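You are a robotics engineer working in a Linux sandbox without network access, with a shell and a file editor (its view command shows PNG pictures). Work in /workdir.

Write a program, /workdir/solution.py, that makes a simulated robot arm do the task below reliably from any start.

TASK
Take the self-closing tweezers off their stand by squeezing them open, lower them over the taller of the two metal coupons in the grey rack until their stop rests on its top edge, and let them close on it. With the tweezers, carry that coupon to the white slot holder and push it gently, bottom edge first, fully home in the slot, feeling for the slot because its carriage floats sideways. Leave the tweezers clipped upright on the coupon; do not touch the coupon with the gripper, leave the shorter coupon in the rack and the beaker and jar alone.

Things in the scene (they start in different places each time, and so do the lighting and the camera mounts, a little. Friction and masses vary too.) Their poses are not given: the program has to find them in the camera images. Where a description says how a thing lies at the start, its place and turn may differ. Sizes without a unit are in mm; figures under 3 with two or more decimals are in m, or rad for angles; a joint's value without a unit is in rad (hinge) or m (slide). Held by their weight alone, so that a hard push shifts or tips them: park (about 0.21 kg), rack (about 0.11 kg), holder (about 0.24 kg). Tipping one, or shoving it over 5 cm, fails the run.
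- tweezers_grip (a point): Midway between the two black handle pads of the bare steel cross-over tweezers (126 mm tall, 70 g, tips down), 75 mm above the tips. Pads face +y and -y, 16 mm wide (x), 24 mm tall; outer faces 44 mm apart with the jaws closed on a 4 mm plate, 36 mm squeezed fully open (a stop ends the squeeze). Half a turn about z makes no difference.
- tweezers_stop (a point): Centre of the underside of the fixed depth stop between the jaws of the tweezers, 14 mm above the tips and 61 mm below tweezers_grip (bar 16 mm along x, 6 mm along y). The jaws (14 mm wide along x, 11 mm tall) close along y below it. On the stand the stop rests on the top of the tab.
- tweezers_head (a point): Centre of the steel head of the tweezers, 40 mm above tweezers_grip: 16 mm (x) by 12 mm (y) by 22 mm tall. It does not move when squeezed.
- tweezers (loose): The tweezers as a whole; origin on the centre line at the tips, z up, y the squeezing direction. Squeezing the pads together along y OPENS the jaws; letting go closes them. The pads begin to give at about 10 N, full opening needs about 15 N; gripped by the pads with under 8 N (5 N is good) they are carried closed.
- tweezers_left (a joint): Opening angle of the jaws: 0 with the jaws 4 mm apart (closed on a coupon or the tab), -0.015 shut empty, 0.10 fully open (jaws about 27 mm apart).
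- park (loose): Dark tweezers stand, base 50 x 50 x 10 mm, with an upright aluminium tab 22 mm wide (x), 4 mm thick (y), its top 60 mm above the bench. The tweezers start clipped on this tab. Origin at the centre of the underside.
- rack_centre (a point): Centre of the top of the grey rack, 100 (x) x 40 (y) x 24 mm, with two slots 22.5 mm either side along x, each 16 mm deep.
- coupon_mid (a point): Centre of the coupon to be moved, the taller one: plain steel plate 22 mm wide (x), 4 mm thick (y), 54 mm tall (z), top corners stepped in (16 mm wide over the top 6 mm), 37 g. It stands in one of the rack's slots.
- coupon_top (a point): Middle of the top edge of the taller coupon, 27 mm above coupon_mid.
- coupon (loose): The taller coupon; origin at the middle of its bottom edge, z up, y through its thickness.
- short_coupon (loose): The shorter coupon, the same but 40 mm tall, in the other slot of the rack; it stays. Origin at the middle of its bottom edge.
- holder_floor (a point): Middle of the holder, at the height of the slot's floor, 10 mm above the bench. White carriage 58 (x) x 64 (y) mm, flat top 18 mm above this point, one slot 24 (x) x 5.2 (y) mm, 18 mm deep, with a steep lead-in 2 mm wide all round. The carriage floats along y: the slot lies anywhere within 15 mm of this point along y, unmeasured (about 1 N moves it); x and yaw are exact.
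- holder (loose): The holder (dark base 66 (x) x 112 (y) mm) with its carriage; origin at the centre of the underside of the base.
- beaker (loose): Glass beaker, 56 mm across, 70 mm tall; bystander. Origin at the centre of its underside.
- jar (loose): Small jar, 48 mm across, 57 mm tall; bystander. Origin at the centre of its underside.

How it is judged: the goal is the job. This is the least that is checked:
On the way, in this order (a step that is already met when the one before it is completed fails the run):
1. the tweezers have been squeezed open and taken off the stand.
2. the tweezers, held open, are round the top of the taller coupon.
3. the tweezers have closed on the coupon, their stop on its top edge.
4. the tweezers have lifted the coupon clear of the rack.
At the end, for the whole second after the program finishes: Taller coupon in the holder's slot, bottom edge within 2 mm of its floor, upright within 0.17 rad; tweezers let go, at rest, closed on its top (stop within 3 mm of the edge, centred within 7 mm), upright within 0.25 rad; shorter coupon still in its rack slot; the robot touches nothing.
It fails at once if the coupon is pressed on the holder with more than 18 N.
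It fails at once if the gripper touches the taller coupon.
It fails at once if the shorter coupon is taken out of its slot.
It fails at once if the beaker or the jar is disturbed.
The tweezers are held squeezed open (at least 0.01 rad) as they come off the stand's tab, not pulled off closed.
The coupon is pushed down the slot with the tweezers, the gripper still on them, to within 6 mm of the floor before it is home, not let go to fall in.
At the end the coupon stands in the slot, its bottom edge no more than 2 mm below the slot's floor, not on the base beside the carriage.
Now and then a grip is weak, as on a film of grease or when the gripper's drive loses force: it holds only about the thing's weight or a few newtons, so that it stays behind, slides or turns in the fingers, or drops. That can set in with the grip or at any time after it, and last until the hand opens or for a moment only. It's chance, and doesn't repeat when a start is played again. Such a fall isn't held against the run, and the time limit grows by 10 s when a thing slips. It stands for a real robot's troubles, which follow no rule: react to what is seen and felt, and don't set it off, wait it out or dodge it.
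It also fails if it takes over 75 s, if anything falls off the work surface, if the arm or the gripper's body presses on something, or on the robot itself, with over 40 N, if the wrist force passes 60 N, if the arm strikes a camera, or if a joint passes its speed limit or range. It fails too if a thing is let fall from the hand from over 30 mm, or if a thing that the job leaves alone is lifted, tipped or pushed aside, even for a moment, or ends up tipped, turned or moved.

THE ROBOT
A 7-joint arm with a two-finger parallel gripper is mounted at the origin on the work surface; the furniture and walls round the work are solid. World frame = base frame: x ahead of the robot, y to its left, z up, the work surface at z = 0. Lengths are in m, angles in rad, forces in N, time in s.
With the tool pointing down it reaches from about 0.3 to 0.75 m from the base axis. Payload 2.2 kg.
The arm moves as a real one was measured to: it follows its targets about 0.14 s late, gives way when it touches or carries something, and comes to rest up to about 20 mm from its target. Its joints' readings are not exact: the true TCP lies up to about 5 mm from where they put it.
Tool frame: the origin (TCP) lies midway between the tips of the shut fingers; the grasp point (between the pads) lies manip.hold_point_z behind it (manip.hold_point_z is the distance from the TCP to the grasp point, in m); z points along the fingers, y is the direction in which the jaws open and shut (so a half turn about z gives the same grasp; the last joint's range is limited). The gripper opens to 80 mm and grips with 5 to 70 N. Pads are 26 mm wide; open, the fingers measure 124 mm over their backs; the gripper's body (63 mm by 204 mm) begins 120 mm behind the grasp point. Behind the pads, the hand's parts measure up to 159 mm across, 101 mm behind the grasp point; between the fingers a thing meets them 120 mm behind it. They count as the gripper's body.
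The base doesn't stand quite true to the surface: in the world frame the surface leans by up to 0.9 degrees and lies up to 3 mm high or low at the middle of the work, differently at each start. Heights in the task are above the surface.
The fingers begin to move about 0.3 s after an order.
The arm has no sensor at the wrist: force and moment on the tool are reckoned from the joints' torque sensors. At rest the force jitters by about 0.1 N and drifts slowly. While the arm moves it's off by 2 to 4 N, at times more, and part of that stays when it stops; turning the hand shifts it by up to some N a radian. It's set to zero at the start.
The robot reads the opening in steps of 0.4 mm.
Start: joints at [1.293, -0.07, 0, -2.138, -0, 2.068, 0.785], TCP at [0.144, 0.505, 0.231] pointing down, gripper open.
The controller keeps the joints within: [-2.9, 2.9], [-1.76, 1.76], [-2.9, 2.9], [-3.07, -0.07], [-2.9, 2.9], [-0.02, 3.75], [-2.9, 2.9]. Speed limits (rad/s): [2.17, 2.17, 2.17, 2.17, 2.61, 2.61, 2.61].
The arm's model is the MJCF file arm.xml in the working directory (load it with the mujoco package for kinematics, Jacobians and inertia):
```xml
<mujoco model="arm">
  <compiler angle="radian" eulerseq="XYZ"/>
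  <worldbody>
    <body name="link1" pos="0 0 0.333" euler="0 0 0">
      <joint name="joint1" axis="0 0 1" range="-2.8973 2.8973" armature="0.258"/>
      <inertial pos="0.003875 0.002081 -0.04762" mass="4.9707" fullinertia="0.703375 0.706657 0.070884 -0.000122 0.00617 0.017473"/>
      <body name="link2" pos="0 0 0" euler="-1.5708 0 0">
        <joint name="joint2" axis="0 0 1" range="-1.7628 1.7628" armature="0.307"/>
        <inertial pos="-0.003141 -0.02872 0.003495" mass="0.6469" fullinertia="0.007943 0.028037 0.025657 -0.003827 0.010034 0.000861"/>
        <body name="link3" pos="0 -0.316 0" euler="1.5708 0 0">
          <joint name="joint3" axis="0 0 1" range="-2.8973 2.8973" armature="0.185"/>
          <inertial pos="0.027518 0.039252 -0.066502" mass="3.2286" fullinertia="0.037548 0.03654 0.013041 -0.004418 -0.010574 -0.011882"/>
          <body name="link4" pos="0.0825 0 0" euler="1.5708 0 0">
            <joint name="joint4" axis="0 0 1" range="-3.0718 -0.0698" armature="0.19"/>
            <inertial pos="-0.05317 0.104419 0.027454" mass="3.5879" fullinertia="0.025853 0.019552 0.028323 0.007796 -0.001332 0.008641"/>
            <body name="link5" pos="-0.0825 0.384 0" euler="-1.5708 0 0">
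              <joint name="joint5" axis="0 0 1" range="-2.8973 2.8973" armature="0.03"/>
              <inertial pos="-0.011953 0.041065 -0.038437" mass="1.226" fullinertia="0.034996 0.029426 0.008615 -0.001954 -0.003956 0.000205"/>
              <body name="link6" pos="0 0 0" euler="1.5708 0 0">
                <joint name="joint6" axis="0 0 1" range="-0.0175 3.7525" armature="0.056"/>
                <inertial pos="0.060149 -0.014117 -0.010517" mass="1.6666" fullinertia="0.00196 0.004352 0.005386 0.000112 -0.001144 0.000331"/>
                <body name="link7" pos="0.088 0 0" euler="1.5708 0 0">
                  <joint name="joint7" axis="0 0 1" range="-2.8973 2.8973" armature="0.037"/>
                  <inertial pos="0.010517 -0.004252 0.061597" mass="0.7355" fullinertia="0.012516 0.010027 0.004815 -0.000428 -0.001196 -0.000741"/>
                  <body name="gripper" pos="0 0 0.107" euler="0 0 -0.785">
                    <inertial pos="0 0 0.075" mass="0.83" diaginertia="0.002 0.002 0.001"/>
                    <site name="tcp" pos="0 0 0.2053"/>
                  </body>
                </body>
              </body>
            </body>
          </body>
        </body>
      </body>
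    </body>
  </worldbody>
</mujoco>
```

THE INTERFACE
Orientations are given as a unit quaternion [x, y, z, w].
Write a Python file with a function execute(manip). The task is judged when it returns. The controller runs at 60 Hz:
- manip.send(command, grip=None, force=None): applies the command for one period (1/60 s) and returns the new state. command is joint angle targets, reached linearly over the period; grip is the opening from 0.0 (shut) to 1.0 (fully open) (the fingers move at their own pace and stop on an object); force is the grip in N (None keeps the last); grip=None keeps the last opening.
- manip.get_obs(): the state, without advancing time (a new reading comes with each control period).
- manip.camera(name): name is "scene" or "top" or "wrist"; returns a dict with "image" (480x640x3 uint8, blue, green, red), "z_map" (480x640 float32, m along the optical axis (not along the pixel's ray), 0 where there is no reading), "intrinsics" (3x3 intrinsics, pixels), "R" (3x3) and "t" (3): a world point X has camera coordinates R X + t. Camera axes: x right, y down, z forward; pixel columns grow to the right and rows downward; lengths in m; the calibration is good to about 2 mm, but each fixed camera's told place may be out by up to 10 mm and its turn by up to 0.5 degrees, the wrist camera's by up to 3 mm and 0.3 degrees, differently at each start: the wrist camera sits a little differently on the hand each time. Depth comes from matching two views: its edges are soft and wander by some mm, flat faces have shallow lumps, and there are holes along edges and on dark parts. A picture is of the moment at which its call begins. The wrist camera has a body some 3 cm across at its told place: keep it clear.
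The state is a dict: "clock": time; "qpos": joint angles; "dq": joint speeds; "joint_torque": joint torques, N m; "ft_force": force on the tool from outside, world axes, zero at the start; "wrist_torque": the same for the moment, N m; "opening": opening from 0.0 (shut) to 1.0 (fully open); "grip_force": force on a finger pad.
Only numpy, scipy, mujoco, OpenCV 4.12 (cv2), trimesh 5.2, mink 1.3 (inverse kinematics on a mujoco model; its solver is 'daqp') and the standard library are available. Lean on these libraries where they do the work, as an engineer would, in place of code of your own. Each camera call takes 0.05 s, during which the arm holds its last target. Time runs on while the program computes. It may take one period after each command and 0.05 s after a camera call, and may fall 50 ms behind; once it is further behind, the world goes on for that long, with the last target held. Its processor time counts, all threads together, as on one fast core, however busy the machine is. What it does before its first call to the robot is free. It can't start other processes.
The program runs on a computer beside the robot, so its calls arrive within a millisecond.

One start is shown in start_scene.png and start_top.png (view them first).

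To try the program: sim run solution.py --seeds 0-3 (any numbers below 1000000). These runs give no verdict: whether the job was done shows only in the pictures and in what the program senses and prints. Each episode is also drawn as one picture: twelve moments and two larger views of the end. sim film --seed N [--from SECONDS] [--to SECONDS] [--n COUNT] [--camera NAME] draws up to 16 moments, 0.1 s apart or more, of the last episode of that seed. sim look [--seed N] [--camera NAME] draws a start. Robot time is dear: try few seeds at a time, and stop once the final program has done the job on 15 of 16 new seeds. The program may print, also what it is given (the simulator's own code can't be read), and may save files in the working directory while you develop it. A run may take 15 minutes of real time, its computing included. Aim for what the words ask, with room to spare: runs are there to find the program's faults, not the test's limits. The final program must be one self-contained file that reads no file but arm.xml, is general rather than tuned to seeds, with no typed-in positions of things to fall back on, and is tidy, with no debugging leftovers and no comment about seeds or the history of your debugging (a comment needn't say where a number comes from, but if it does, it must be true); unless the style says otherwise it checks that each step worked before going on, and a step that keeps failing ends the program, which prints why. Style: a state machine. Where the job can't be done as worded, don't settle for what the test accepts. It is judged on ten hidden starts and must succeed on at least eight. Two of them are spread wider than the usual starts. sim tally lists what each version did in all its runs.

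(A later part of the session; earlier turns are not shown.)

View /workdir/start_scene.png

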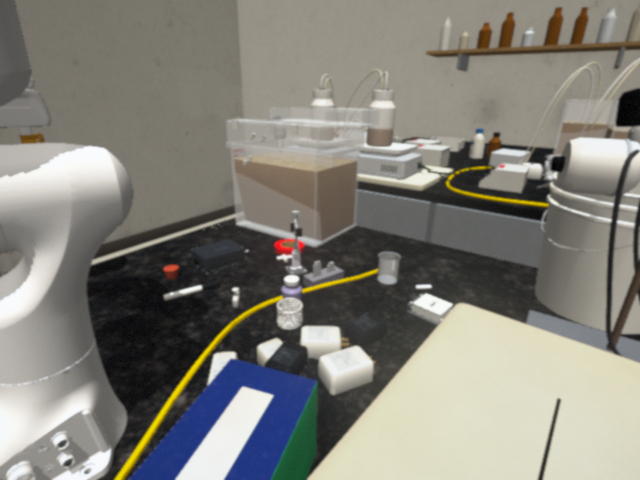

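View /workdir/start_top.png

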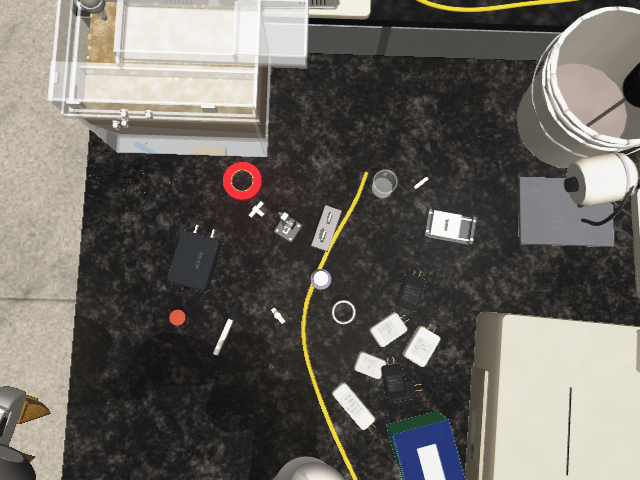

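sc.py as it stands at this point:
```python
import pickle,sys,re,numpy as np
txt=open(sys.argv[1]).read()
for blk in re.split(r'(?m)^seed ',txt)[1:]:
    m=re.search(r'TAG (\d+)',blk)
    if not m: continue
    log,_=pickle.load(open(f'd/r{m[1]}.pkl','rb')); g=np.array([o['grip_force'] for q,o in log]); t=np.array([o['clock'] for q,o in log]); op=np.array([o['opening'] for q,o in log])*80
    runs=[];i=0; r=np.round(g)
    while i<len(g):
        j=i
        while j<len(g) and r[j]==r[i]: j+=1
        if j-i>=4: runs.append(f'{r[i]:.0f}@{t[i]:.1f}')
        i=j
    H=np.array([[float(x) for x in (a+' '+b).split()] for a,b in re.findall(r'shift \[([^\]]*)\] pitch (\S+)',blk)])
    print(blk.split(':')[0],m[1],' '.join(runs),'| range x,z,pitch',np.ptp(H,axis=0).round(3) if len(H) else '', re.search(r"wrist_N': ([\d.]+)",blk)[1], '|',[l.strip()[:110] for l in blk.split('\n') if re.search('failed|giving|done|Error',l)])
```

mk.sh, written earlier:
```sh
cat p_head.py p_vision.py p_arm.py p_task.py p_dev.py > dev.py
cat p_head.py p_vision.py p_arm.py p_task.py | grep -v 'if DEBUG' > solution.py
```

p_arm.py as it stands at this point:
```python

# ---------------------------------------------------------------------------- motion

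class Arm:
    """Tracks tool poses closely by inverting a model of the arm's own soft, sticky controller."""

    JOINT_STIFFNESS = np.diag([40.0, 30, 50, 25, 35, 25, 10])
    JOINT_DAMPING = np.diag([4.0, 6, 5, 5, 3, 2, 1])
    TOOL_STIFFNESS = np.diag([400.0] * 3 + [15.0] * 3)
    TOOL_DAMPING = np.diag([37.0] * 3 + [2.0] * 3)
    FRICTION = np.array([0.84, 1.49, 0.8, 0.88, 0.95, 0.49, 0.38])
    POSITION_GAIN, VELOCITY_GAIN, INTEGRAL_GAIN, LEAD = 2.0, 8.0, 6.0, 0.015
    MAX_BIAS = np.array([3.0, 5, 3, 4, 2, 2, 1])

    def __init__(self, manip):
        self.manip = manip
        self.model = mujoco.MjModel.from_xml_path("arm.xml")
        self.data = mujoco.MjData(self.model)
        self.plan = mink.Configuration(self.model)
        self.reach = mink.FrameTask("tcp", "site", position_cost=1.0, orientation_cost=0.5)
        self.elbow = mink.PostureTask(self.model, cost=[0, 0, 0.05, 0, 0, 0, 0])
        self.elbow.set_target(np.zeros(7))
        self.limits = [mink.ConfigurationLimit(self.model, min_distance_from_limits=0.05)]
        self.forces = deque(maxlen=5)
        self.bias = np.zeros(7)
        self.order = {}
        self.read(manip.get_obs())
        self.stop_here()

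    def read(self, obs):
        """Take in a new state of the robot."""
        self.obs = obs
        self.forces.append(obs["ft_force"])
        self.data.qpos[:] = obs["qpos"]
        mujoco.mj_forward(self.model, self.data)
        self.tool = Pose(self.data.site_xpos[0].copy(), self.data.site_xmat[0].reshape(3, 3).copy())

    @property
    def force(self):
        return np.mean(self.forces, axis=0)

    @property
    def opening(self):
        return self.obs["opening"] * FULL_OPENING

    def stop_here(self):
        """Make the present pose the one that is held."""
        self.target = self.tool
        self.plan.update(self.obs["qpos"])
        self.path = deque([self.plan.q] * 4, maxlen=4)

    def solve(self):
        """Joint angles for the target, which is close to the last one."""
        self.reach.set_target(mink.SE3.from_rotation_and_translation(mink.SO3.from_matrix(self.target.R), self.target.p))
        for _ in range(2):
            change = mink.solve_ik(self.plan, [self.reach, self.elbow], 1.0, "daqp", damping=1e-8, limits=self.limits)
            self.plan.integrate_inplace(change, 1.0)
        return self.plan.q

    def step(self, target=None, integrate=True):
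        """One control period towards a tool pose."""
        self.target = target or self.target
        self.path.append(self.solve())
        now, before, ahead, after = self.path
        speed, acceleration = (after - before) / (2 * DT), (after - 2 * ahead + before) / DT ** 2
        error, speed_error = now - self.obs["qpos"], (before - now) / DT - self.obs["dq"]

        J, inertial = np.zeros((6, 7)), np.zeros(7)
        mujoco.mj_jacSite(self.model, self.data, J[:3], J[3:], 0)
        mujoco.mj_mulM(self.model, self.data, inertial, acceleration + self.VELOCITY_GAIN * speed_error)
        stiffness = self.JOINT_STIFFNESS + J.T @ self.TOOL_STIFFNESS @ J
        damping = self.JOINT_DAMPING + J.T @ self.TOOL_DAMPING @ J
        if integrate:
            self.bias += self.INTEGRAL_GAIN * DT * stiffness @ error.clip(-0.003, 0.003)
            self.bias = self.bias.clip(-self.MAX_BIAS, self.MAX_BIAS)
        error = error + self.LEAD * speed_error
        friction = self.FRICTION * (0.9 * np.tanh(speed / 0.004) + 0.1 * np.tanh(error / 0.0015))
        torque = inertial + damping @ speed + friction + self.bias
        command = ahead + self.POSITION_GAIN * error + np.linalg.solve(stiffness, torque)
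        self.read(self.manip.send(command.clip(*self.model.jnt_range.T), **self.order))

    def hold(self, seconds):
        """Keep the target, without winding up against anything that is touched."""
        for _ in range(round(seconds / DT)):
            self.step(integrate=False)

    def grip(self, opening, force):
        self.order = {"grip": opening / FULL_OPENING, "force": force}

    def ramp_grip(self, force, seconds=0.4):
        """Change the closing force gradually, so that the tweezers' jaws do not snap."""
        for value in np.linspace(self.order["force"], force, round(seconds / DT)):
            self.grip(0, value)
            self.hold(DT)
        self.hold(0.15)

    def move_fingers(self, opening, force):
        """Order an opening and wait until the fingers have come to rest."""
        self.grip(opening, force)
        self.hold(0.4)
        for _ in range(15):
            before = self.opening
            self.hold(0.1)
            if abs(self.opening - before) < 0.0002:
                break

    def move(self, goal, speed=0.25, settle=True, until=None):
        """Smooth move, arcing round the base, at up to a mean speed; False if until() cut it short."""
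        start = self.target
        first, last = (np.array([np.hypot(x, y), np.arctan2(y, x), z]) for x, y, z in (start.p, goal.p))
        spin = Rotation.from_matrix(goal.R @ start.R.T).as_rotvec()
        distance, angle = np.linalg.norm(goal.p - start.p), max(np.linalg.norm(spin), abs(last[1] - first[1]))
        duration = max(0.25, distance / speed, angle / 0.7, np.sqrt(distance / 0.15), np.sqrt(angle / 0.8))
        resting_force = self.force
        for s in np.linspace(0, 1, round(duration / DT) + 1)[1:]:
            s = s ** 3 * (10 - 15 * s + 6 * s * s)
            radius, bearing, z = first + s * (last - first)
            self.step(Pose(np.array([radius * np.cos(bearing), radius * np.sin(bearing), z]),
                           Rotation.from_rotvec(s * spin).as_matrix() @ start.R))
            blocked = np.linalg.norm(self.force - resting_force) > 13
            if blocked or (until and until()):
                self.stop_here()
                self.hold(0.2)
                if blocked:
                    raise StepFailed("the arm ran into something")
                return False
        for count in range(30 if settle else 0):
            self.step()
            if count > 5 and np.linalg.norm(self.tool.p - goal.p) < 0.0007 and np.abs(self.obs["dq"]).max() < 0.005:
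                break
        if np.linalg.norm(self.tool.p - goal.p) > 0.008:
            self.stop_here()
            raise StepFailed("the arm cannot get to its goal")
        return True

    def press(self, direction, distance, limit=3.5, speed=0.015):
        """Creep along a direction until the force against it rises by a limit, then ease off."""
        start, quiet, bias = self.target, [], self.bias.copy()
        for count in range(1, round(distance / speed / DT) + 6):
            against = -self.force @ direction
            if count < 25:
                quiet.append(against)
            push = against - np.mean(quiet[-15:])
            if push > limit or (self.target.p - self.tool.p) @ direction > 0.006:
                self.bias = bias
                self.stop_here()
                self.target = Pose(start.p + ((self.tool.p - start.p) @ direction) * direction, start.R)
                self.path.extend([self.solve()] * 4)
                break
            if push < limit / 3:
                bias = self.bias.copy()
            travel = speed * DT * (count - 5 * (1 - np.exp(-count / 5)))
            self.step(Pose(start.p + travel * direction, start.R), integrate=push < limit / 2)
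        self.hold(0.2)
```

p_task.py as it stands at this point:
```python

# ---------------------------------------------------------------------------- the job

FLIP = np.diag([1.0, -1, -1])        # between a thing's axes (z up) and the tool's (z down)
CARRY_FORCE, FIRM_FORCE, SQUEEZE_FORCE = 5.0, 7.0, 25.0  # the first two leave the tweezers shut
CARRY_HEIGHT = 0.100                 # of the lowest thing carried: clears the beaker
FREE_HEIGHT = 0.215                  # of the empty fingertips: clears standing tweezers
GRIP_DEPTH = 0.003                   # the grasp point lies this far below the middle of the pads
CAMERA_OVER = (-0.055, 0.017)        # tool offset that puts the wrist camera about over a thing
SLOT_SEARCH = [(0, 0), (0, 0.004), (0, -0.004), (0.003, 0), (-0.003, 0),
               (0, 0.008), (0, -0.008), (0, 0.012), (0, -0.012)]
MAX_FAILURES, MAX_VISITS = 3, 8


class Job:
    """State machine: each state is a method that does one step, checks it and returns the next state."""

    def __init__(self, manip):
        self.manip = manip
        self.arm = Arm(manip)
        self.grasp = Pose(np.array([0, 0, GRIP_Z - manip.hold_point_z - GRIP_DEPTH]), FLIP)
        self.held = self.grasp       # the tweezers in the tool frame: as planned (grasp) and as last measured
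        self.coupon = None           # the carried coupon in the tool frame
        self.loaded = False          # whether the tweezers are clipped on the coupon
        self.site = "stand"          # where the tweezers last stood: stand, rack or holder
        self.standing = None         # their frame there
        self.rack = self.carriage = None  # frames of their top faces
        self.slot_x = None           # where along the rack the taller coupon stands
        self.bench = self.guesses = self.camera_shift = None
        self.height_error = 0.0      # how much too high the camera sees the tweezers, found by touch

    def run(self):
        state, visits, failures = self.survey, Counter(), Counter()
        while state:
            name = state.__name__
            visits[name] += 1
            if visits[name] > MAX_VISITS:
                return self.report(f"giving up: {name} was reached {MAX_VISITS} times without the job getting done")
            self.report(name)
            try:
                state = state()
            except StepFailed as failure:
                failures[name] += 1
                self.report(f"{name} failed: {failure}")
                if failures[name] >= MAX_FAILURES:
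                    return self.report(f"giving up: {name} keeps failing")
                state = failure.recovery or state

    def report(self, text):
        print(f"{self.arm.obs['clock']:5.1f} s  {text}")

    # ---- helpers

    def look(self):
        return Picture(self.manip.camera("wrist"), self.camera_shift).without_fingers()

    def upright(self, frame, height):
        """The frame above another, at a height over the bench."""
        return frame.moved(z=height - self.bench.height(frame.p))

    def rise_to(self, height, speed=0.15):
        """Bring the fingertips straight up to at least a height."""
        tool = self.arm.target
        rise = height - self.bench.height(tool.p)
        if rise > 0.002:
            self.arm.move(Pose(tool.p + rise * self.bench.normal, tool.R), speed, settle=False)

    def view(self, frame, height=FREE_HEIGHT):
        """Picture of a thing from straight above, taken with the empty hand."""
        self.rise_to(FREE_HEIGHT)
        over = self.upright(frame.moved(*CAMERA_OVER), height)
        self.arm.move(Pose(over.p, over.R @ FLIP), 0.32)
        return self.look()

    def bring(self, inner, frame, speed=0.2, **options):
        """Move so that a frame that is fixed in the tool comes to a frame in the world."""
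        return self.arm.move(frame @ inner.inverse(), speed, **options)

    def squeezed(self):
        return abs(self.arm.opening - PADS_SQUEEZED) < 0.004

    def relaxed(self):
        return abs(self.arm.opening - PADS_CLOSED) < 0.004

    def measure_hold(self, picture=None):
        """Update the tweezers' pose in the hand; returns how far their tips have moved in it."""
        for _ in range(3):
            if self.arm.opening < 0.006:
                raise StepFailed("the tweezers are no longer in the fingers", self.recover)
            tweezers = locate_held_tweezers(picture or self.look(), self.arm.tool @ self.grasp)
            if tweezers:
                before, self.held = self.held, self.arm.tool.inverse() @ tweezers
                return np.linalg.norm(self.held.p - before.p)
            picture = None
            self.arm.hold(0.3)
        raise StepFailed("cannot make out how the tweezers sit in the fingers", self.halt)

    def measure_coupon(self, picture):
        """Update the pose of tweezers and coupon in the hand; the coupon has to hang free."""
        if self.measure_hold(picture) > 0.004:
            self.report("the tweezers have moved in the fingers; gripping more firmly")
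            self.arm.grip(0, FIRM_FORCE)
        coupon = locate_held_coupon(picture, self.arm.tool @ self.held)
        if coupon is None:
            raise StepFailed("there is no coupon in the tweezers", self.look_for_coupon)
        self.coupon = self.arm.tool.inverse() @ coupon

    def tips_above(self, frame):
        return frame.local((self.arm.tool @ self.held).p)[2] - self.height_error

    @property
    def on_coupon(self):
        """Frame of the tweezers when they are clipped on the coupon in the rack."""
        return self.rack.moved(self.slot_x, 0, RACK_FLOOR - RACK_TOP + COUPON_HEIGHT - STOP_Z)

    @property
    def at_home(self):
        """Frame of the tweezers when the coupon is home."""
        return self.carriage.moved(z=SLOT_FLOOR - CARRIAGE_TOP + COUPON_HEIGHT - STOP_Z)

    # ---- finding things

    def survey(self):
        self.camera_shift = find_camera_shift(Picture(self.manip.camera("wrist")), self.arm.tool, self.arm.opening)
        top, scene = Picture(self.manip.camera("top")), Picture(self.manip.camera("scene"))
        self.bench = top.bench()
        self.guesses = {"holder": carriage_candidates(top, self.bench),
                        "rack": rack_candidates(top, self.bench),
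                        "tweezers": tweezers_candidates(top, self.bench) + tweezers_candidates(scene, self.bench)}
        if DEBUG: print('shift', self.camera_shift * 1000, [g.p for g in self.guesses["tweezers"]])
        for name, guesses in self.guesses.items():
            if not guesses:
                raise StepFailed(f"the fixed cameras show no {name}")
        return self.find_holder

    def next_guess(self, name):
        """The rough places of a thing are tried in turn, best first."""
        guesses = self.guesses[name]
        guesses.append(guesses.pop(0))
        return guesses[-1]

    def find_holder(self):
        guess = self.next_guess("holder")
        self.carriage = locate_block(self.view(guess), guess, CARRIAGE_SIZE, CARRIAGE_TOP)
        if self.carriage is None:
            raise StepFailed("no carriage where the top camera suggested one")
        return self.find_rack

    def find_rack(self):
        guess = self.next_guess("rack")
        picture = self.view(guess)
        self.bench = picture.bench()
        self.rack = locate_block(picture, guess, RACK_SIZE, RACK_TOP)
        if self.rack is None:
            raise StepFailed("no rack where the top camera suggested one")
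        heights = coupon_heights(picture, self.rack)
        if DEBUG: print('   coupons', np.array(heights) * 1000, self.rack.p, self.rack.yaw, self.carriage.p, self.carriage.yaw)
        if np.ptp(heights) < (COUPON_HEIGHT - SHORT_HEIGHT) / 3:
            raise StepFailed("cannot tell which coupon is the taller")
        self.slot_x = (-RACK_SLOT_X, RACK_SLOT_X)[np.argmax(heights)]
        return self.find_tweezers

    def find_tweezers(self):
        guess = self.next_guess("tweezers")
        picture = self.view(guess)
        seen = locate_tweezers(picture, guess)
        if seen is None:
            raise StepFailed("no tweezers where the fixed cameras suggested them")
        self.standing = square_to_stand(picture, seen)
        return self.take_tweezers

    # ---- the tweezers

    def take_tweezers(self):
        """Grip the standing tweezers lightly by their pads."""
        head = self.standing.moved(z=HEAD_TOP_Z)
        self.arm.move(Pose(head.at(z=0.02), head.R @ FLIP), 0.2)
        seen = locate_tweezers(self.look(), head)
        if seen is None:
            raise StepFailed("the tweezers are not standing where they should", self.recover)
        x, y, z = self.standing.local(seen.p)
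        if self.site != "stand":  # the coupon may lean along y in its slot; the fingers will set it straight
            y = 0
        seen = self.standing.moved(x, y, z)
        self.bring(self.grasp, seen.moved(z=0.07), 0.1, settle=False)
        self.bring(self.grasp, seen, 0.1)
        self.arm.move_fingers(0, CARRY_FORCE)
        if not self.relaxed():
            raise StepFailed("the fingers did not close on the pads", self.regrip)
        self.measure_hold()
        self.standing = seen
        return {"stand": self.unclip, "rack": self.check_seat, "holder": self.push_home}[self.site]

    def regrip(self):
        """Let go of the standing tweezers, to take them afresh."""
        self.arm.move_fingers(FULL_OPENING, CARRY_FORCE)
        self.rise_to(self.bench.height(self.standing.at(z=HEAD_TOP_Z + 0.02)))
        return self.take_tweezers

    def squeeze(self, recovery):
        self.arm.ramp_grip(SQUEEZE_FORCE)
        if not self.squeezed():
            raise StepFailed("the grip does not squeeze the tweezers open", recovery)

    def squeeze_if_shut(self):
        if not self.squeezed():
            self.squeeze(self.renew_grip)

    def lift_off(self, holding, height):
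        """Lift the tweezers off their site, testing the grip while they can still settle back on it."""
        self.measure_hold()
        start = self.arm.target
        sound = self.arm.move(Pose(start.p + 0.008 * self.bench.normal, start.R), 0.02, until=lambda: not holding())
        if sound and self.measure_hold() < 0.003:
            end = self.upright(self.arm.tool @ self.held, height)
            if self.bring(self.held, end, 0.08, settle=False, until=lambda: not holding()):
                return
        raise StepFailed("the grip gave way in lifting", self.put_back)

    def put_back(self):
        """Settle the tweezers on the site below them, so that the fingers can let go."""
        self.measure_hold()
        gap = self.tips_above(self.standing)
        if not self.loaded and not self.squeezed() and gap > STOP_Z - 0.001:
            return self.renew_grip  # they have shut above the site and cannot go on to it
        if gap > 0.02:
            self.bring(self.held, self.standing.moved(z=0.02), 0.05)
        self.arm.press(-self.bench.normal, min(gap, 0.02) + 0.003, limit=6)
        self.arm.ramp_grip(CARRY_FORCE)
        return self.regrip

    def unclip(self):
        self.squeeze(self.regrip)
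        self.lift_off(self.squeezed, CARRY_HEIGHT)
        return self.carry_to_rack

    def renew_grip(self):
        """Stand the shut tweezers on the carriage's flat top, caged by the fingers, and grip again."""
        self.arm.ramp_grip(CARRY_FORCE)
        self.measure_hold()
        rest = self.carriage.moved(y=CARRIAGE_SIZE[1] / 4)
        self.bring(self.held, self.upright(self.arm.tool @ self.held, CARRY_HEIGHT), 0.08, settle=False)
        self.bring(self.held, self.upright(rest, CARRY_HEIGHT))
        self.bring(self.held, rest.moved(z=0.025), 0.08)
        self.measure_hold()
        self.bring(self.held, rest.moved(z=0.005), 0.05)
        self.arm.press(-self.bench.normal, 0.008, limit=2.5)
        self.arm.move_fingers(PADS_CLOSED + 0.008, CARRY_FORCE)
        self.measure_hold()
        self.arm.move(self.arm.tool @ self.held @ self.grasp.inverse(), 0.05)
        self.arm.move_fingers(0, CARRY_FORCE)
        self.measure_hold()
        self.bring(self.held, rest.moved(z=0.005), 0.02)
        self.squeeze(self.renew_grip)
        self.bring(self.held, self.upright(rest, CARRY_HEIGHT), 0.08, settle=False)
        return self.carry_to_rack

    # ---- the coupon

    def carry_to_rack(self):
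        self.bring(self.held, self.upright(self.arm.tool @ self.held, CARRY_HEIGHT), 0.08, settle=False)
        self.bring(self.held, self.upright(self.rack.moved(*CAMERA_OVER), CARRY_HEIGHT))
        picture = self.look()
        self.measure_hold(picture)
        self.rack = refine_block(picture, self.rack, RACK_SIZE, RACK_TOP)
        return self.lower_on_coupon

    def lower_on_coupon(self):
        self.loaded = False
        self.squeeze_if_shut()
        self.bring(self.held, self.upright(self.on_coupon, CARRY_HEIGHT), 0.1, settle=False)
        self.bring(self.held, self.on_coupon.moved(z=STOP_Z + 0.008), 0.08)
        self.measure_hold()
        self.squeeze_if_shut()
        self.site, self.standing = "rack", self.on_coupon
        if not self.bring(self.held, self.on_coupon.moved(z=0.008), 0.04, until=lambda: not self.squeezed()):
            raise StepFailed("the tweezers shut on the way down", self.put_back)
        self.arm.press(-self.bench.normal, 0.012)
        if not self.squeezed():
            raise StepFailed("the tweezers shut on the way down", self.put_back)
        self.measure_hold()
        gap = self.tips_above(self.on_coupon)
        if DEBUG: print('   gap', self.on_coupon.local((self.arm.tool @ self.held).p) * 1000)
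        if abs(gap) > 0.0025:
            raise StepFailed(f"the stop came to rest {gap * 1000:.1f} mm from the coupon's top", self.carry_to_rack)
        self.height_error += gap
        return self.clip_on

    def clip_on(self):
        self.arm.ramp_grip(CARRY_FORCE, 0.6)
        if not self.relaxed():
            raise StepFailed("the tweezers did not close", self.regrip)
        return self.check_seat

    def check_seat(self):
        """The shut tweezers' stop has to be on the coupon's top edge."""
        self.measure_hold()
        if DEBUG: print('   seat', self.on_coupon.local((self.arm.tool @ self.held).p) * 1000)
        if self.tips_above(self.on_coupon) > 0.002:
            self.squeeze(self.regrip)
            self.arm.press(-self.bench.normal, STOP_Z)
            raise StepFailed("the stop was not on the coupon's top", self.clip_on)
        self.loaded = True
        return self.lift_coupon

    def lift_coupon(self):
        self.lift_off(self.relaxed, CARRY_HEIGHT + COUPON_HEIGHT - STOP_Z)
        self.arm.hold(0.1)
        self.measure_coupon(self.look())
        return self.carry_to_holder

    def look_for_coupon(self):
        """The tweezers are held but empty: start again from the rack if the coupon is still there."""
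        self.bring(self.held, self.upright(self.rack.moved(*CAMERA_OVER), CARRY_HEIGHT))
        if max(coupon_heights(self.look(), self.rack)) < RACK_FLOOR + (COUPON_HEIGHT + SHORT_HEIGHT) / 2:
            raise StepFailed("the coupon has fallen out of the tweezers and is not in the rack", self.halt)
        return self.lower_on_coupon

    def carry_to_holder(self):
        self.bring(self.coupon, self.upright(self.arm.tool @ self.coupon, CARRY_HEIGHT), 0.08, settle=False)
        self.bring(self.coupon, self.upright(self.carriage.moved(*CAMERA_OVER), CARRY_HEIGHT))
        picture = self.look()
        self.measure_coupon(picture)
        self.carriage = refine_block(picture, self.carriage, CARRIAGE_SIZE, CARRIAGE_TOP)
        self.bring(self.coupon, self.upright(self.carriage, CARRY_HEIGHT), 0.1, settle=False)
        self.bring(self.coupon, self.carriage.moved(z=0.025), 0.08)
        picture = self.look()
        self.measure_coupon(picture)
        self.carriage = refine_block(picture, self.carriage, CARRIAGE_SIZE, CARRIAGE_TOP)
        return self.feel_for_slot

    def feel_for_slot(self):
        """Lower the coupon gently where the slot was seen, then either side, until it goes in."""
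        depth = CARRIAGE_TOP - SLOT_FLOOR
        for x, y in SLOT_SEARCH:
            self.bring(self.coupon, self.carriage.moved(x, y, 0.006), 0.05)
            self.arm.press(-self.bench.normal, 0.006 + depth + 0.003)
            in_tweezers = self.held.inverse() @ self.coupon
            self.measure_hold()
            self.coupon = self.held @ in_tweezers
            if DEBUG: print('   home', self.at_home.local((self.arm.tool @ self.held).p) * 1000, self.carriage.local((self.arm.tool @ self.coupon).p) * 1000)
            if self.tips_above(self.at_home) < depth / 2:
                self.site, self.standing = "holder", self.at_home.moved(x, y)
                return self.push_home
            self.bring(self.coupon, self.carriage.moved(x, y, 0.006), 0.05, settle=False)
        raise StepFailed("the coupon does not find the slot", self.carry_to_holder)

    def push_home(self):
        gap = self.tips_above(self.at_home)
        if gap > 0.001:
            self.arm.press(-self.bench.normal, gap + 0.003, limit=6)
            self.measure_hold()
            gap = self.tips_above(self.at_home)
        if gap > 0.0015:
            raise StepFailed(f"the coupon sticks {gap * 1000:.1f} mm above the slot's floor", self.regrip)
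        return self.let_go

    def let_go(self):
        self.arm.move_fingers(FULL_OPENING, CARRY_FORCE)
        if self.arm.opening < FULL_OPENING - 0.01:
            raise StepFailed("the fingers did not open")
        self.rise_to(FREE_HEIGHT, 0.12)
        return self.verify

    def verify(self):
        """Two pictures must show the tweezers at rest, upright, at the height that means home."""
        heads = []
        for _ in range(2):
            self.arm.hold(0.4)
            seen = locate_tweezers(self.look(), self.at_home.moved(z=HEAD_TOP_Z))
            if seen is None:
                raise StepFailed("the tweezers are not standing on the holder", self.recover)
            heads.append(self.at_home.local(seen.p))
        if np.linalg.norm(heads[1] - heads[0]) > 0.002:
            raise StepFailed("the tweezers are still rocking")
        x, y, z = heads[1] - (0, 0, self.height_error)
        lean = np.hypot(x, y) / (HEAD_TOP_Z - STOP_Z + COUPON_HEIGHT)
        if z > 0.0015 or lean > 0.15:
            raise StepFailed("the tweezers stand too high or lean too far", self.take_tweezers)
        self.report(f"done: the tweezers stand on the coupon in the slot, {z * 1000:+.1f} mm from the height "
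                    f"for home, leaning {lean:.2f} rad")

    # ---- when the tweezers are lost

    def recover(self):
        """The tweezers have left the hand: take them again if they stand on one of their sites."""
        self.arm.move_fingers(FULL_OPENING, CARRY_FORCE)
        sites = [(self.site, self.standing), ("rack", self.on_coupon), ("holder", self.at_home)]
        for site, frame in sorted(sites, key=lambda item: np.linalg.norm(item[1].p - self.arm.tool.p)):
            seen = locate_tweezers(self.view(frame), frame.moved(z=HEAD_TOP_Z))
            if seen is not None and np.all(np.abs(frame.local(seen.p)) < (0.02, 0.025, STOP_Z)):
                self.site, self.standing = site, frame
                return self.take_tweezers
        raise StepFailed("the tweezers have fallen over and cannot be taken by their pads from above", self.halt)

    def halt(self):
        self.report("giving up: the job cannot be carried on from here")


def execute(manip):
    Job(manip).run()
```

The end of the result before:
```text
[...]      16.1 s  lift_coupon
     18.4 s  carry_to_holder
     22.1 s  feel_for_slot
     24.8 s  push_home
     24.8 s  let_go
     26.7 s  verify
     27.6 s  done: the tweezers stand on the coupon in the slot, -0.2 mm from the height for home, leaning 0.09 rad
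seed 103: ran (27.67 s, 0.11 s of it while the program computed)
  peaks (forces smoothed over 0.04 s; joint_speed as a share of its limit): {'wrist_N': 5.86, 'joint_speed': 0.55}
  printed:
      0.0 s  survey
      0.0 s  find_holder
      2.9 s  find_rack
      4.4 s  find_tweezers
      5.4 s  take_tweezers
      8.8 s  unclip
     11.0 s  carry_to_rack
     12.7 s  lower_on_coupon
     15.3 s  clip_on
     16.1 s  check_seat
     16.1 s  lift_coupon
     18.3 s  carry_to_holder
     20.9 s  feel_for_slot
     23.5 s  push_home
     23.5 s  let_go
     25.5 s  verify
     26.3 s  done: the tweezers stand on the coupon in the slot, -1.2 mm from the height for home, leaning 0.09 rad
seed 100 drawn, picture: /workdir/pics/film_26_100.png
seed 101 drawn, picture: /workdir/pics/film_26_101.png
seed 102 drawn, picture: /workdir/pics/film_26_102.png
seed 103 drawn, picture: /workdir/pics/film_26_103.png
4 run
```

```bash
cd /workdir; python - <<'E'
def rep(s,a,b):
    assert s.count(a)==1,(s.count(a),a); return s.replace(a,b)
s=open('p_arm.py').read()
s=rep(s,'''        self.reach.set_target(mink.SE3.from_rotation_and_translation(mink.SO3.from_matrix(self.target.R), self.target.p))
''','''        rotation = mink.SO3.from_matrix(self.target.R)
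        self.reach.set_target(mink.SE3.from_rotation_and_translation(rotation, self.target.p))
''')
open('p_arm.py','w').write(s)
s=open('p_task.py').read()
s=rep(s,"def view(self, frame, height=FREE_HEIGHT):","def view(self, frame):")
s=rep(s,"self.upright(frame.moved(*CAMERA_OVER), height)","self.upright(frame.moved(*CAMERA_OVER), FREE_HEIGHT)")
s=rep(s,'''    def tips_above(self, frame):
''','''    def slippage(self):
        """How far the tweezers' tips are from where a fresh grip puts them."""
        return np.linalg.norm(self.held.p - self.grasp.p)

    def tips_above(self, frame):
''')
s=rep(s,'''        if gap > 0.02:
            self.bring(self.held, self.standing.moved(z=0.02), 0.05)
        self.arm.press(-self.bench.normal, min(gap, 0.02) + 0.003, limit=6)
''','''        if self.loaded and gap > RACK_TOP - RACK_FLOOR:
            return self.inspect_coupon  # out of the rack already: the holder's slot is the easier one to enter
        self.bring(self.held, self.standing.moved(z=min(gap, 0.02)), 0.05)
        self.arm.press(-self.bench.normal, min(gap, 0.02) + 0.003, limit=6)
        self.measure_hold()
        if self.tips_above(self.standing) > STOP_Z - 0.004:
            raise StepFailed("the tweezers are not far enough down to stand by themselves")
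''')
s=rep(s,'''        self.measure_hold(picture)
        self.rack = refine''','''        self.measure_hold(picture)
        if self.slippage() > 0.028:
            raise StepFailed("the pads have almost left the fingers", self.renew_grip)
        self.rack = refine''')
s=rep(s,'''        self.loaded = True
''','''        if self.slippage() > 0.0045:
            raise StepFailed("the tweezers have slipped in the fingers", self.regrip)
        self.loaded = True
''')
s=rep(s,'''        self.arm.hold(0.1)
        self.measure_coupon(self.look())
''','''        return self.inspect_coupon

    def inspect_coupon(self):
        hanging = self.upright(self.arm.tool @ self.held, CARRY_HEIGHT + COUPON_HEIGHT - STOP_Z)
        self.bring(self.held, hanging, 0.08)
        self.measure_coupon(self.look())
''')
s=rep(s,'''        self.bring(self.coupon, self.upright(self.arm.tool @ self.coupon, CARRY_HEIGHT), 0.08, settle=False)
''','')
s=rep(s,'''does not find the slot", self.carry_to_holder)''','''does not find the slot", self.inspect_coupon)''')
open('p_task.py','w').write(s)
E
cat > faults.json <<'E'
{"37130":{"state":"carry_to_rack","delay":0.6,"for":0.25,"order":{"force":5}},
 "60842":{"state":"lift_coupon","delay":0.0,"order":{"grip":0.558}},
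 "32086":{"state":"carry_to_holder","delay":0.3,"for":0.035,"order":{"grip":0.575}}}
E
sh mk.sh; sim run dev.py --seeds 4,5,7 > o4.txt; python sc.py o4.txt; grep -vE "rect|rise|refine|head top|base|coupon points" o4.txt | cut -c1-130 | awk '/^seed/{p=0;print} /TAG/{print} /s  carry_to_rack/{p=1} p' | uniq
```

```text
4 37130 0@0.3 5@10.6 25@11.2 5@13.2 25@13.5 5@17.8 0@27.0 | range x,z,pitch [0.3   4.    0.013] 4.61 | ['29.4 s  done: the tweezers stand on the coupon in the slot, -0.6 mm from the height for home, leaning 0.02 rad']
5 60842 0@0.3 5@9.5 25@10.2 5@17.2 0@17.8 | range x,z,pitch [1.4   4.4   0.017] 8.2 | ['held score 0.21    held score 0.22    held score 0.23  21.3 s  inspect_coupon failed: cannot make out how the ', '21.3 s  giving up: the job cannot be carried on from here']
7 32086 0@0.3 5@8.9 25@9.5 5@16.1 5@19.5 7@19.9 5@23.9 0@24.2 | range x,z,pitch [ 0.7   16.8    0.026] 6.07 | ['26.5 s  done: the tweezers stand on the coupon in the slot, -1.2 mm from the height for home, leaning 0.09 rad']
seed 4: ran (30.74 s, 0.12 s of it while the program computed)
    TAG 37130 {'state': 'carry_to_rack', 'delay': 0.6, 'for': 0.25, 'order': {'force': 5}}
     12.5 s  carry_to_rack
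    FAULT OVER 13.41
       held score 0.98 shift [0.8 0.1] pitch -0.006
     14.5 s  lower_on_coupon
       held score 0.97 shift [0.9 0.1] pitch -0.007
       held score 0.98 shift [0.7 0.1] pitch -0.004
       gap [ 0.5764 -0.6298  0.145 ]
     17.2 s  clip_on
     18.0 s  check_seat
       held score 0.97 shift [ 0.8 -1.7] pitch 0.006
       seat [ 0.8185 -0.8623 -0.0672]
     18.0 s  lift_coupon
       held score 0.97 shift [ 0.7 -1.7] pitch 0.002
       held score 0.97 shift [ 0.8 -2. ] pitch -0.005
     20.1 s  inspect_coupon
       held score 0.98 shift [ 0.8 -2. ] pitch -0.004
     20.5 s  carry_to_holder
       held score 0.97 shift [ 0.8 -1.9] pitch -0.001
       held score 0.97 shift [ 0.7 -2. ] pitch -0.005
     23.8 s  feel_for_slot
       held score 0.98 shift [ 0.8 -1.8] pitch -0.006
       home [ 1.7773 -0.4792 -0.2475] [  0.9968  -0.5317 -18.2501]
     26.6 s  push_home
     26.6 s  let_go
     28.5 s  verify
     29.4 s  done: the tweezers stand on the coupon in the slot, -0.6 mm from the height for home, leaning 0.02 rad
seed 5: ran (22.62 s, 0.15 s of it while the program computed)
    TAG 60842 {'state': 'lift_coupon', 'delay': 0.0, 'order': {'grip': 0.558}}
     11.9 s  carry_to_rack
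       held score 0.97 shift [0.2 1.3] pitch -0.002
     13.6 s  lower_on_coupon
       held score 0.97 shift [0.3 1.2] pitch -0.007
       held score 0.98 shift [0.4 1.3] pitch -0.002
       gap [ 0.6642 -0.2951 -1.4549]
     16.6 s  clip_on
     17.4 s  check_seat
       held score 0.97 shift [ 0.4 -0.4] pitch 0.009
       seat [ 0.8456 -0.6105 -1.6408]
     17.4 s  lift_coupon
       held score 0.97 shift [ 0.3 -0.4] pitch 0.008
       held score 0.95 shift [-1.  -3.1] pitch -0.008
     19.6 s  inspect_coupon
       held score 0.21    held score 0.22    held score 0.23  21.3 s  inspect_coupon failed: cannot make out how the tweezers sit 
     21.3 s  halt
     21.3 s  giving up: the job cannot be carried on from here
seed 7: ran (27.87 s, 0.11 s of it while the program computed)
    TAG 32086 {'state': 'carry_to_holder', 'delay': 0.3, 'for': 0.035, 'order': {'grip': 0.575}}
     11.2 s  carry_to_rack
       held score 0.99 shift [1.1 2. ] pitch -0.01
     12.5 s  lower_on_coupon
       held score 0.99 shift [1.3 2. ] pitch -0.02
       held score 0.99 shift [1.1 2.1] pitch -0.007
       gap [ 0.146  -0.1338  0.2923]
     15.5 s  clip_on
     16.3 s  check_seat
       held score 0.98 shift [1.  0.1] pitch 0.004
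       seat [0.4801 0.0567 0.1102]
     16.3 s  lift_coupon
       held score 0.98 shift [1.3 0.1] pitch -0.01
       held score 0.98 shift [1.1 0. ] pitch -0.01
     18.4 s  inspect_coupon
       held score 0.97 shift [ 1.2 -0.1] pitch -0.009
     18.8 s  carry_to_holder
    FAULT OVER 19.11
       held score 0.89 shift [  1.7 -14.7] pitch -0.022
     19.8 s  the tweezers have moved in the fingers; gripping more firmly
       held score 0.93 shift [  1.4 -14.7] pitch -0.017
     21.2 s  feel_for_slot
       held score 0.91 shift [  1.5 -14.6] pitch -0.011
       home [ 3.1344  0.0756 -0.274 ] [  0.8106   0.0711 -18.2681]
     23.8 s  push_home
     23.8 s  let_go
     25.7 s  verify
     26.5 s  done: the tweezers stand on the coupon in the slot, -1.2 mm from the height for home, leaning 0.09 rad
seed 4 drawn, picture: /workdir/pics/film_29_4.png
seed 5 drawn, picture: /workdir/pics/film_29_5.png
seed 7 drawn, picture: /workdir/pics/film_29_7.png
```

```bash
cd /workdir; python - <<'E'
def rep(s,a,b):
    assert s.count(a)==1,(s.count(a),a); return s.replace(a,b)
s=open('p_arm.py').read()
a=s.index("            if push > limit or"); 
s=s[:a]+'''            if push > limit or (self.target.p - self.tool.p) @ direction > 0.007:
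                break
            if push < limit / 3:
                bias = self.bias.copy()
            travel = speed * DT * (count - 5 * (1 - np.exp(-count / 5)))
            self.step(Pose(start.p + travel * direction, start.R), integrate=push < limit / 2)
        self.bias = bias
        self.stop_here()
        self.target = Pose(start.p + ((self.tool.p - start.p) @ direction) * direction, start.R)
        self.path.extend([self.solve()] * 4)
        self.hold(0.2)

'''
open('p_arm.py','w').write(s)
s=open('p_task.py').read()
s=rep(s,"self.arm.press(-self.bench.normal, 0.012)","self.arm.press(-self.bench.normal, 0.016)")
s=rep(s,"0.006 + depth + 0.003)","depth + 0.013)")
s=rep(s,"gap + 0.003, limit=6)\n            self","gap + 0.006, limit=6)\n            self")
s=rep(s,"min(gap, 0.02) + 0.003, limit=6)","min(gap, 0.02) + 0.005, limit=5)")
s=rep(s,'''        start = self.arm.target
        sound = self.arm.move(Pose(start.p + 0.008 * self.bench.normal, start.R), 0.02, until=lambda: not holding())
        if sound and self.measure_hold() < 0.003:
''','''        start = self.arm.target
        trial = Pose(start.p + (self.arm.tool.p[2] - start.p[2] + 0.007) * self.bench.normal, start.R)
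        if self.arm.move(trial, 0.02, until=lambda: not holding()) and self.measure_hold() < 0.003:
''')
s=rep(s,'''            if self.arm.opening < 0.006:
                raise StepFailed("the tweezers are no longer in the fingers", self.recover)
            tweezers =''','''            tweezers =''')
s=rep(s,'''            if tweezers:
''','''            if tweezers and self.arm.opening > 0.006:
''')
s=rep(s,'''        raise StepFailed("cannot make out how''','''        if self.arm.opening <= 0.006 or self.arm.obs["grip_force"] < 0.2:
            raise StepFailed("the tweezers are no longer in the fingers", self.recover)
        raise StepFailed("cannot make out how''')
open('p_task.py','w').write(s)
E
cat > faults.json <<'E'
{"37130":{"state":"inspect_coupon","delay":999,"order":{}},
 "60842":{"state":"lift_coupon","delay":0.0,"order":{"grip":0.558}},
 "32086":{"state":"carry_to_rack","delay":0.3,"order":{"force":5}}}
E
sh mk.sh; sim run dev.py --seeds 5,7 > o5.txt; python sc.py o5.txt; grep -E "gap|home  *\[|seat" o5.txt
```

```text
5 60842 0@0.2 5@9.5 25@10.1 5@16.9 0@17.5 5@24.6 0@33.5 | range x,z,pitch [1.4   8.8   0.021] 4.87 | ['18.1 s  lift_coupon failed: the grip gave way in lifting', '35.9 s  done: the tweezers stand on the coupon in the slot, -0.1 mm from the height for home, leaning 0.08 rad']
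7 32086 0@0.3 5@8.9 25@9.5 5@11.6 0@18.1 5@19.2 25@20.6 5@27.5 0@35.3 | range x,z,pitch [1.7   4.2   0.026] 5.6 | ['13.1 s  lower_on_coupon failed: the grip does not squeeze the tweezers open', '37.8 s  done: the tweezers stand on the coupon in the slot, -0.5 mm from the height for home, leaning 0.01 rad']
       gap [ 0.791  -0.7813 -1.2984]
     17.0 s  check_seat
       seat [ 0.9392 -0.7929 -1.5156]
     24.8 s  check_seat
       seat [ 1.0772 -0.5923 -1.3227]
       home [ 1.3203 -0.8299 -1.3186] [  1.2623  -0.8955 -19.3187]
       gap [2.0807 0.1305 0.2359]
     27.6 s  check_seat
       seat [1.8831 0.326  0.0077]
       home [ 2.4158 -0.4809  0.0114] [  0.6412  -0.4873 -17.9829]
```

```bash
cd /workdir; rm faults.json; md5sum solution.py; sim run solution.py --seeds 200-207 > f1.txt; grep -E "^seed.*(ran|stop)|peaks|failed|giving|done|moved|Error" f1.txt
```

```text
78a7e0d01b37c224492aaf8dc544771c  solution.py
seed 200: ran (29.12 s, 0.1 s of it while the program computed)
  peaks (forces smoothed over 0.04 s; joint_speed as a share of its limit): {'wrist_N': 4.68, 'joint_speed': 0.59}
     27.8 s  done: the tweezers stand on the coupon in the slot, -1.0 mm from the height for home, leaning 0.09 rad
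seed 201: ran (28.83 s, 0.13 s of it while the program computed)
  peaks (forces smoothed over 0.04 s; joint_speed as a share of its limit): {'wrist_N': 5.27, 'joint_speed': 0.6}
     27.5 s  done: the tweezers stand on the coupon in the slot, -0.5 mm from the height for home, leaning 0.09 rad
seed 202: ran (28.47 s, 0.13 s of it while the program computed)
  peaks (forces smoothed over 0.04 s; joint_speed as a share of its limit): {'wrist_N': 5.5, 'joint_speed': 0.59}
     27.1 s  done: the tweezers stand on the coupon in the slot, -0.7 mm from the height for home, leaning 0.01 rad
seed 203: ran (28.0 s, 0.1 s of it while the program computed)
  peaks (forces smoothed over 0.04 s; joint_speed as a share of its limit): {'wrist_N': 5.62, 'joint_speed': 0.55}
     26.6 s  done: the tweezers stand on the coupon in the slot, -1.2 mm from the height for home, leaning 0.01 rad
seed 204: ran (28.47 s, 0.07 s of it while the program computed)
  peaks (forces smoothed over 0.04 s; joint_speed as a share of its limit): {'wrist_N': 5.0, 'joint_speed': 0.59}
     27.1 s  done: the tweezers stand on the coupon in the slot, -0.6 mm from the height for home, leaning 0.01 rad
seed 205: ran (28.3 s, 0.1 s of it while the program computed)
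  peaks (forces smoothed over 0.04 s; joint_speed as a share of its limit): {'wrist_N': 5.22, 'joint_speed': 0.57}
     26.9 s  done: the tweezers stand on the coupon in the slot, -0.7 mm from the height for home, leaning 0.01 rad
seed 206: ran (30.14 s, 0.06 s of it while the program computed)
  peaks (forces smoothed over 0.04 s; joint_speed as a share of its limit): {'wrist_N': 5.7, 'joint_speed': 0.56}
     28.8 s  done: the tweezers stand on the coupon in the slot, -0.1 mm from the height for home, leaning 0.03 rad
seed 207: ran (27.75 s, 0.1 s of it while the program computed)
  peaks (forces smoothed over 0.04 s; joint_speed as a share of its limit): {'wrist_N': 5.14, 'joint_speed': 0.54}
     26.4 s  done: the tweezers stand on the coupon in the slot, -0.9 mm from the height for home, leaning 0.09 rad
```

```bash
cd /workdir; sim run solution.py --seeds 208-215 > f2.txt; grep -E "^seed.*(ran|stop)|peaks|failed|giving|done|moved|Error" f2.txt; sim tally; python - <<'E'
import cv2,glob,numpy as np
ims=[]
for s in range(200,216):
    im=cv2.imread(glob.glob(f'pics/film_*_{s}.png')[0]); a=np.hstack([im[780:1000,170:390],im[770:990,780:1040]]); a=cv2.convertScaleAbs(a,alpha=1.4); cv2.putText(a,str(s),(4,16),0,.55,(0,255,0),2); ims.append(a)
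cv2.imwrite('m.png',np.vstack([np.hstack(ims[i:i+4]) for i in range(0,16,4)]))
E
```

View /workdir/m.png

```text
seed 208: ran (30.51 s, 0.21 s of it while the program computed)
  peaks (forces smoothed over 0.04 s; joint_speed as a share of its limit): {'wrist_N': 4.95, 'joint_speed': 0.58}
     29.2 s  done: the tweezers stand on the coupon in the slot, -0.8 mm from the height for home, leaning 0.09 rad
seed 209: ran (31.17 s, 0.15 s of it while the program computed)
  peaks (forces smoothed over 0.04 s; joint_speed as a share of its limit): {'wrist_N': 4.82, 'joint_speed': 0.58}
     29.8 s  done: the tweezers stand on the coupon in the slot, +0.2 mm from the height for home, leaning 0.01 rad
seed 210: ran (29.17 s, 0.05 s of it while the program computed)
  peaks (forces smoothed over 0.04 s; joint_speed as a share of its limit): {'wrist_N': 6.26, 'joint_speed': 0.58}
     27.8 s  done: the tweezers stand on the coupon in the slot, -0.6 mm from the height for home, leaning 0.01 rad
seed 211: ran (30.17 s, 0.07 s of it while the program computed)
  peaks (forces smoothed over 0.04 s; joint_speed as a share of its limit): {'wrist_N': 5.49, 'joint_speed': 0.59}
     28.8 s  done: the tweezers stand on the coupon in the slot, -0.2 mm from the height for home, leaning 0.08 rad
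seed 212: ran (27.14 s, 0.11 s of it while the program computed)
  peaks (forces smoothed over 0.04 s; joint_speed as a share of its limit): {'wrist_N': 5.27, 'joint_speed': 0.55}
     25.8 s  done: the tweezers stand on the coupon in the slot, -1.0 mm from the height for home, leaning 0.09 rad
seed 213: ran (29.02 s, 0.06 s of it while the program computed)
  peaks (forces smoothed over 0.04 s; joint_speed as a share of its limit): {'wrist_N': 4.82, 'joint_speed': 0.62}
     27.7 s  done: the tweezers stand on the coupon in the slot, -0.2 mm from the height for home, leaning 0.02 rad
seed 214: ran (30.37 s, 0.12 s of it while the program computed)
  peaks (forces smoothed over 0.04 s; joint_speed as a share of its limit): {'wrist_N': 5.17, 'joint_speed': 0.57}
     27.2 s  verify failed: the tweezers are still rocking
     28.1 s  verify failed: the tweezers are still rocking
     29.0 s  done: the tweezers stand on the coupon in the slot, -0.3 mm from the height for home, leaning 0.01 rad
seed 215: ran (30.07 s, 0.13 s of it while the program computed)
  peaks (forces smoothed over 0.04 s; joint_speed as a share of its limit): {'wrist_N': 4.9, 'joint_speed': 0.58}
     28.7 s  done: the tweezers stand on the coupon in the slot, -0.8 mm from the height for home, leaning 0.09 rad
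version 1, e0.py: 2 runs, on seeds 0-1; peak wrist force 0 N, highest fall 0 mm, largest shift of a thing to be left alone 0 mm
version 2, e1.py: 1 runs, on seeds 1; peak wrist force 1 N, highest fall 0 mm, largest shift of a thing to be left alone 0 mm
version 3, dev.py: 1 runs, on seeds 1; peak wrist force 6 N, highest fall 1 mm, largest shift of a thing to be left alone 0 mm
version 4, dev.py: 3 runs, on seeds 0,2-3; peak wrist force 5 N, highest fall 1 mm, largest shift of a thing to be left alone 0 mm
version 5, dev.py: 8 runs, on seeds 4-11; peak wrist force 6 N, highest fall 1 mm, largest shift of a thing to be left alone 0 mm
version 6, dev.py: 4 runs, on seeds 4-7; peak wrist force 9 N, highest fall 1 mm, largest shift of a thing to be left alone 0 mm
version 7, dev.py: 3 runs, on seeds 4-5,7; peak wrist force 8 N, highest fall 72 mm, largest shift of a thing to be left alone 0 mm
version 8, solution.py: 4 runs, on seeds 100-103; peak wrist force 9 N, highest fall 1 mm, largest shift of a thing to be left alone 0 mm
version 9, dev.py: 3 runs, on seeds 4-5,7; peak wrist force 8 N, highest fall 6 mm, largest shift of a thing to be left alone 0 mm
version 10, dev.py: 2 runs, on seeds 5,7; peak wrist force 6 N, highest fall 1 mm, largest shift of a thing to be left alone 0 mm
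version 11, solution.py as it stands: 16 runs, on seeds 200-215; peak wrist force 6 N, highest fall 1 mm, largest shift of a thing to be left alone 0 mm
```

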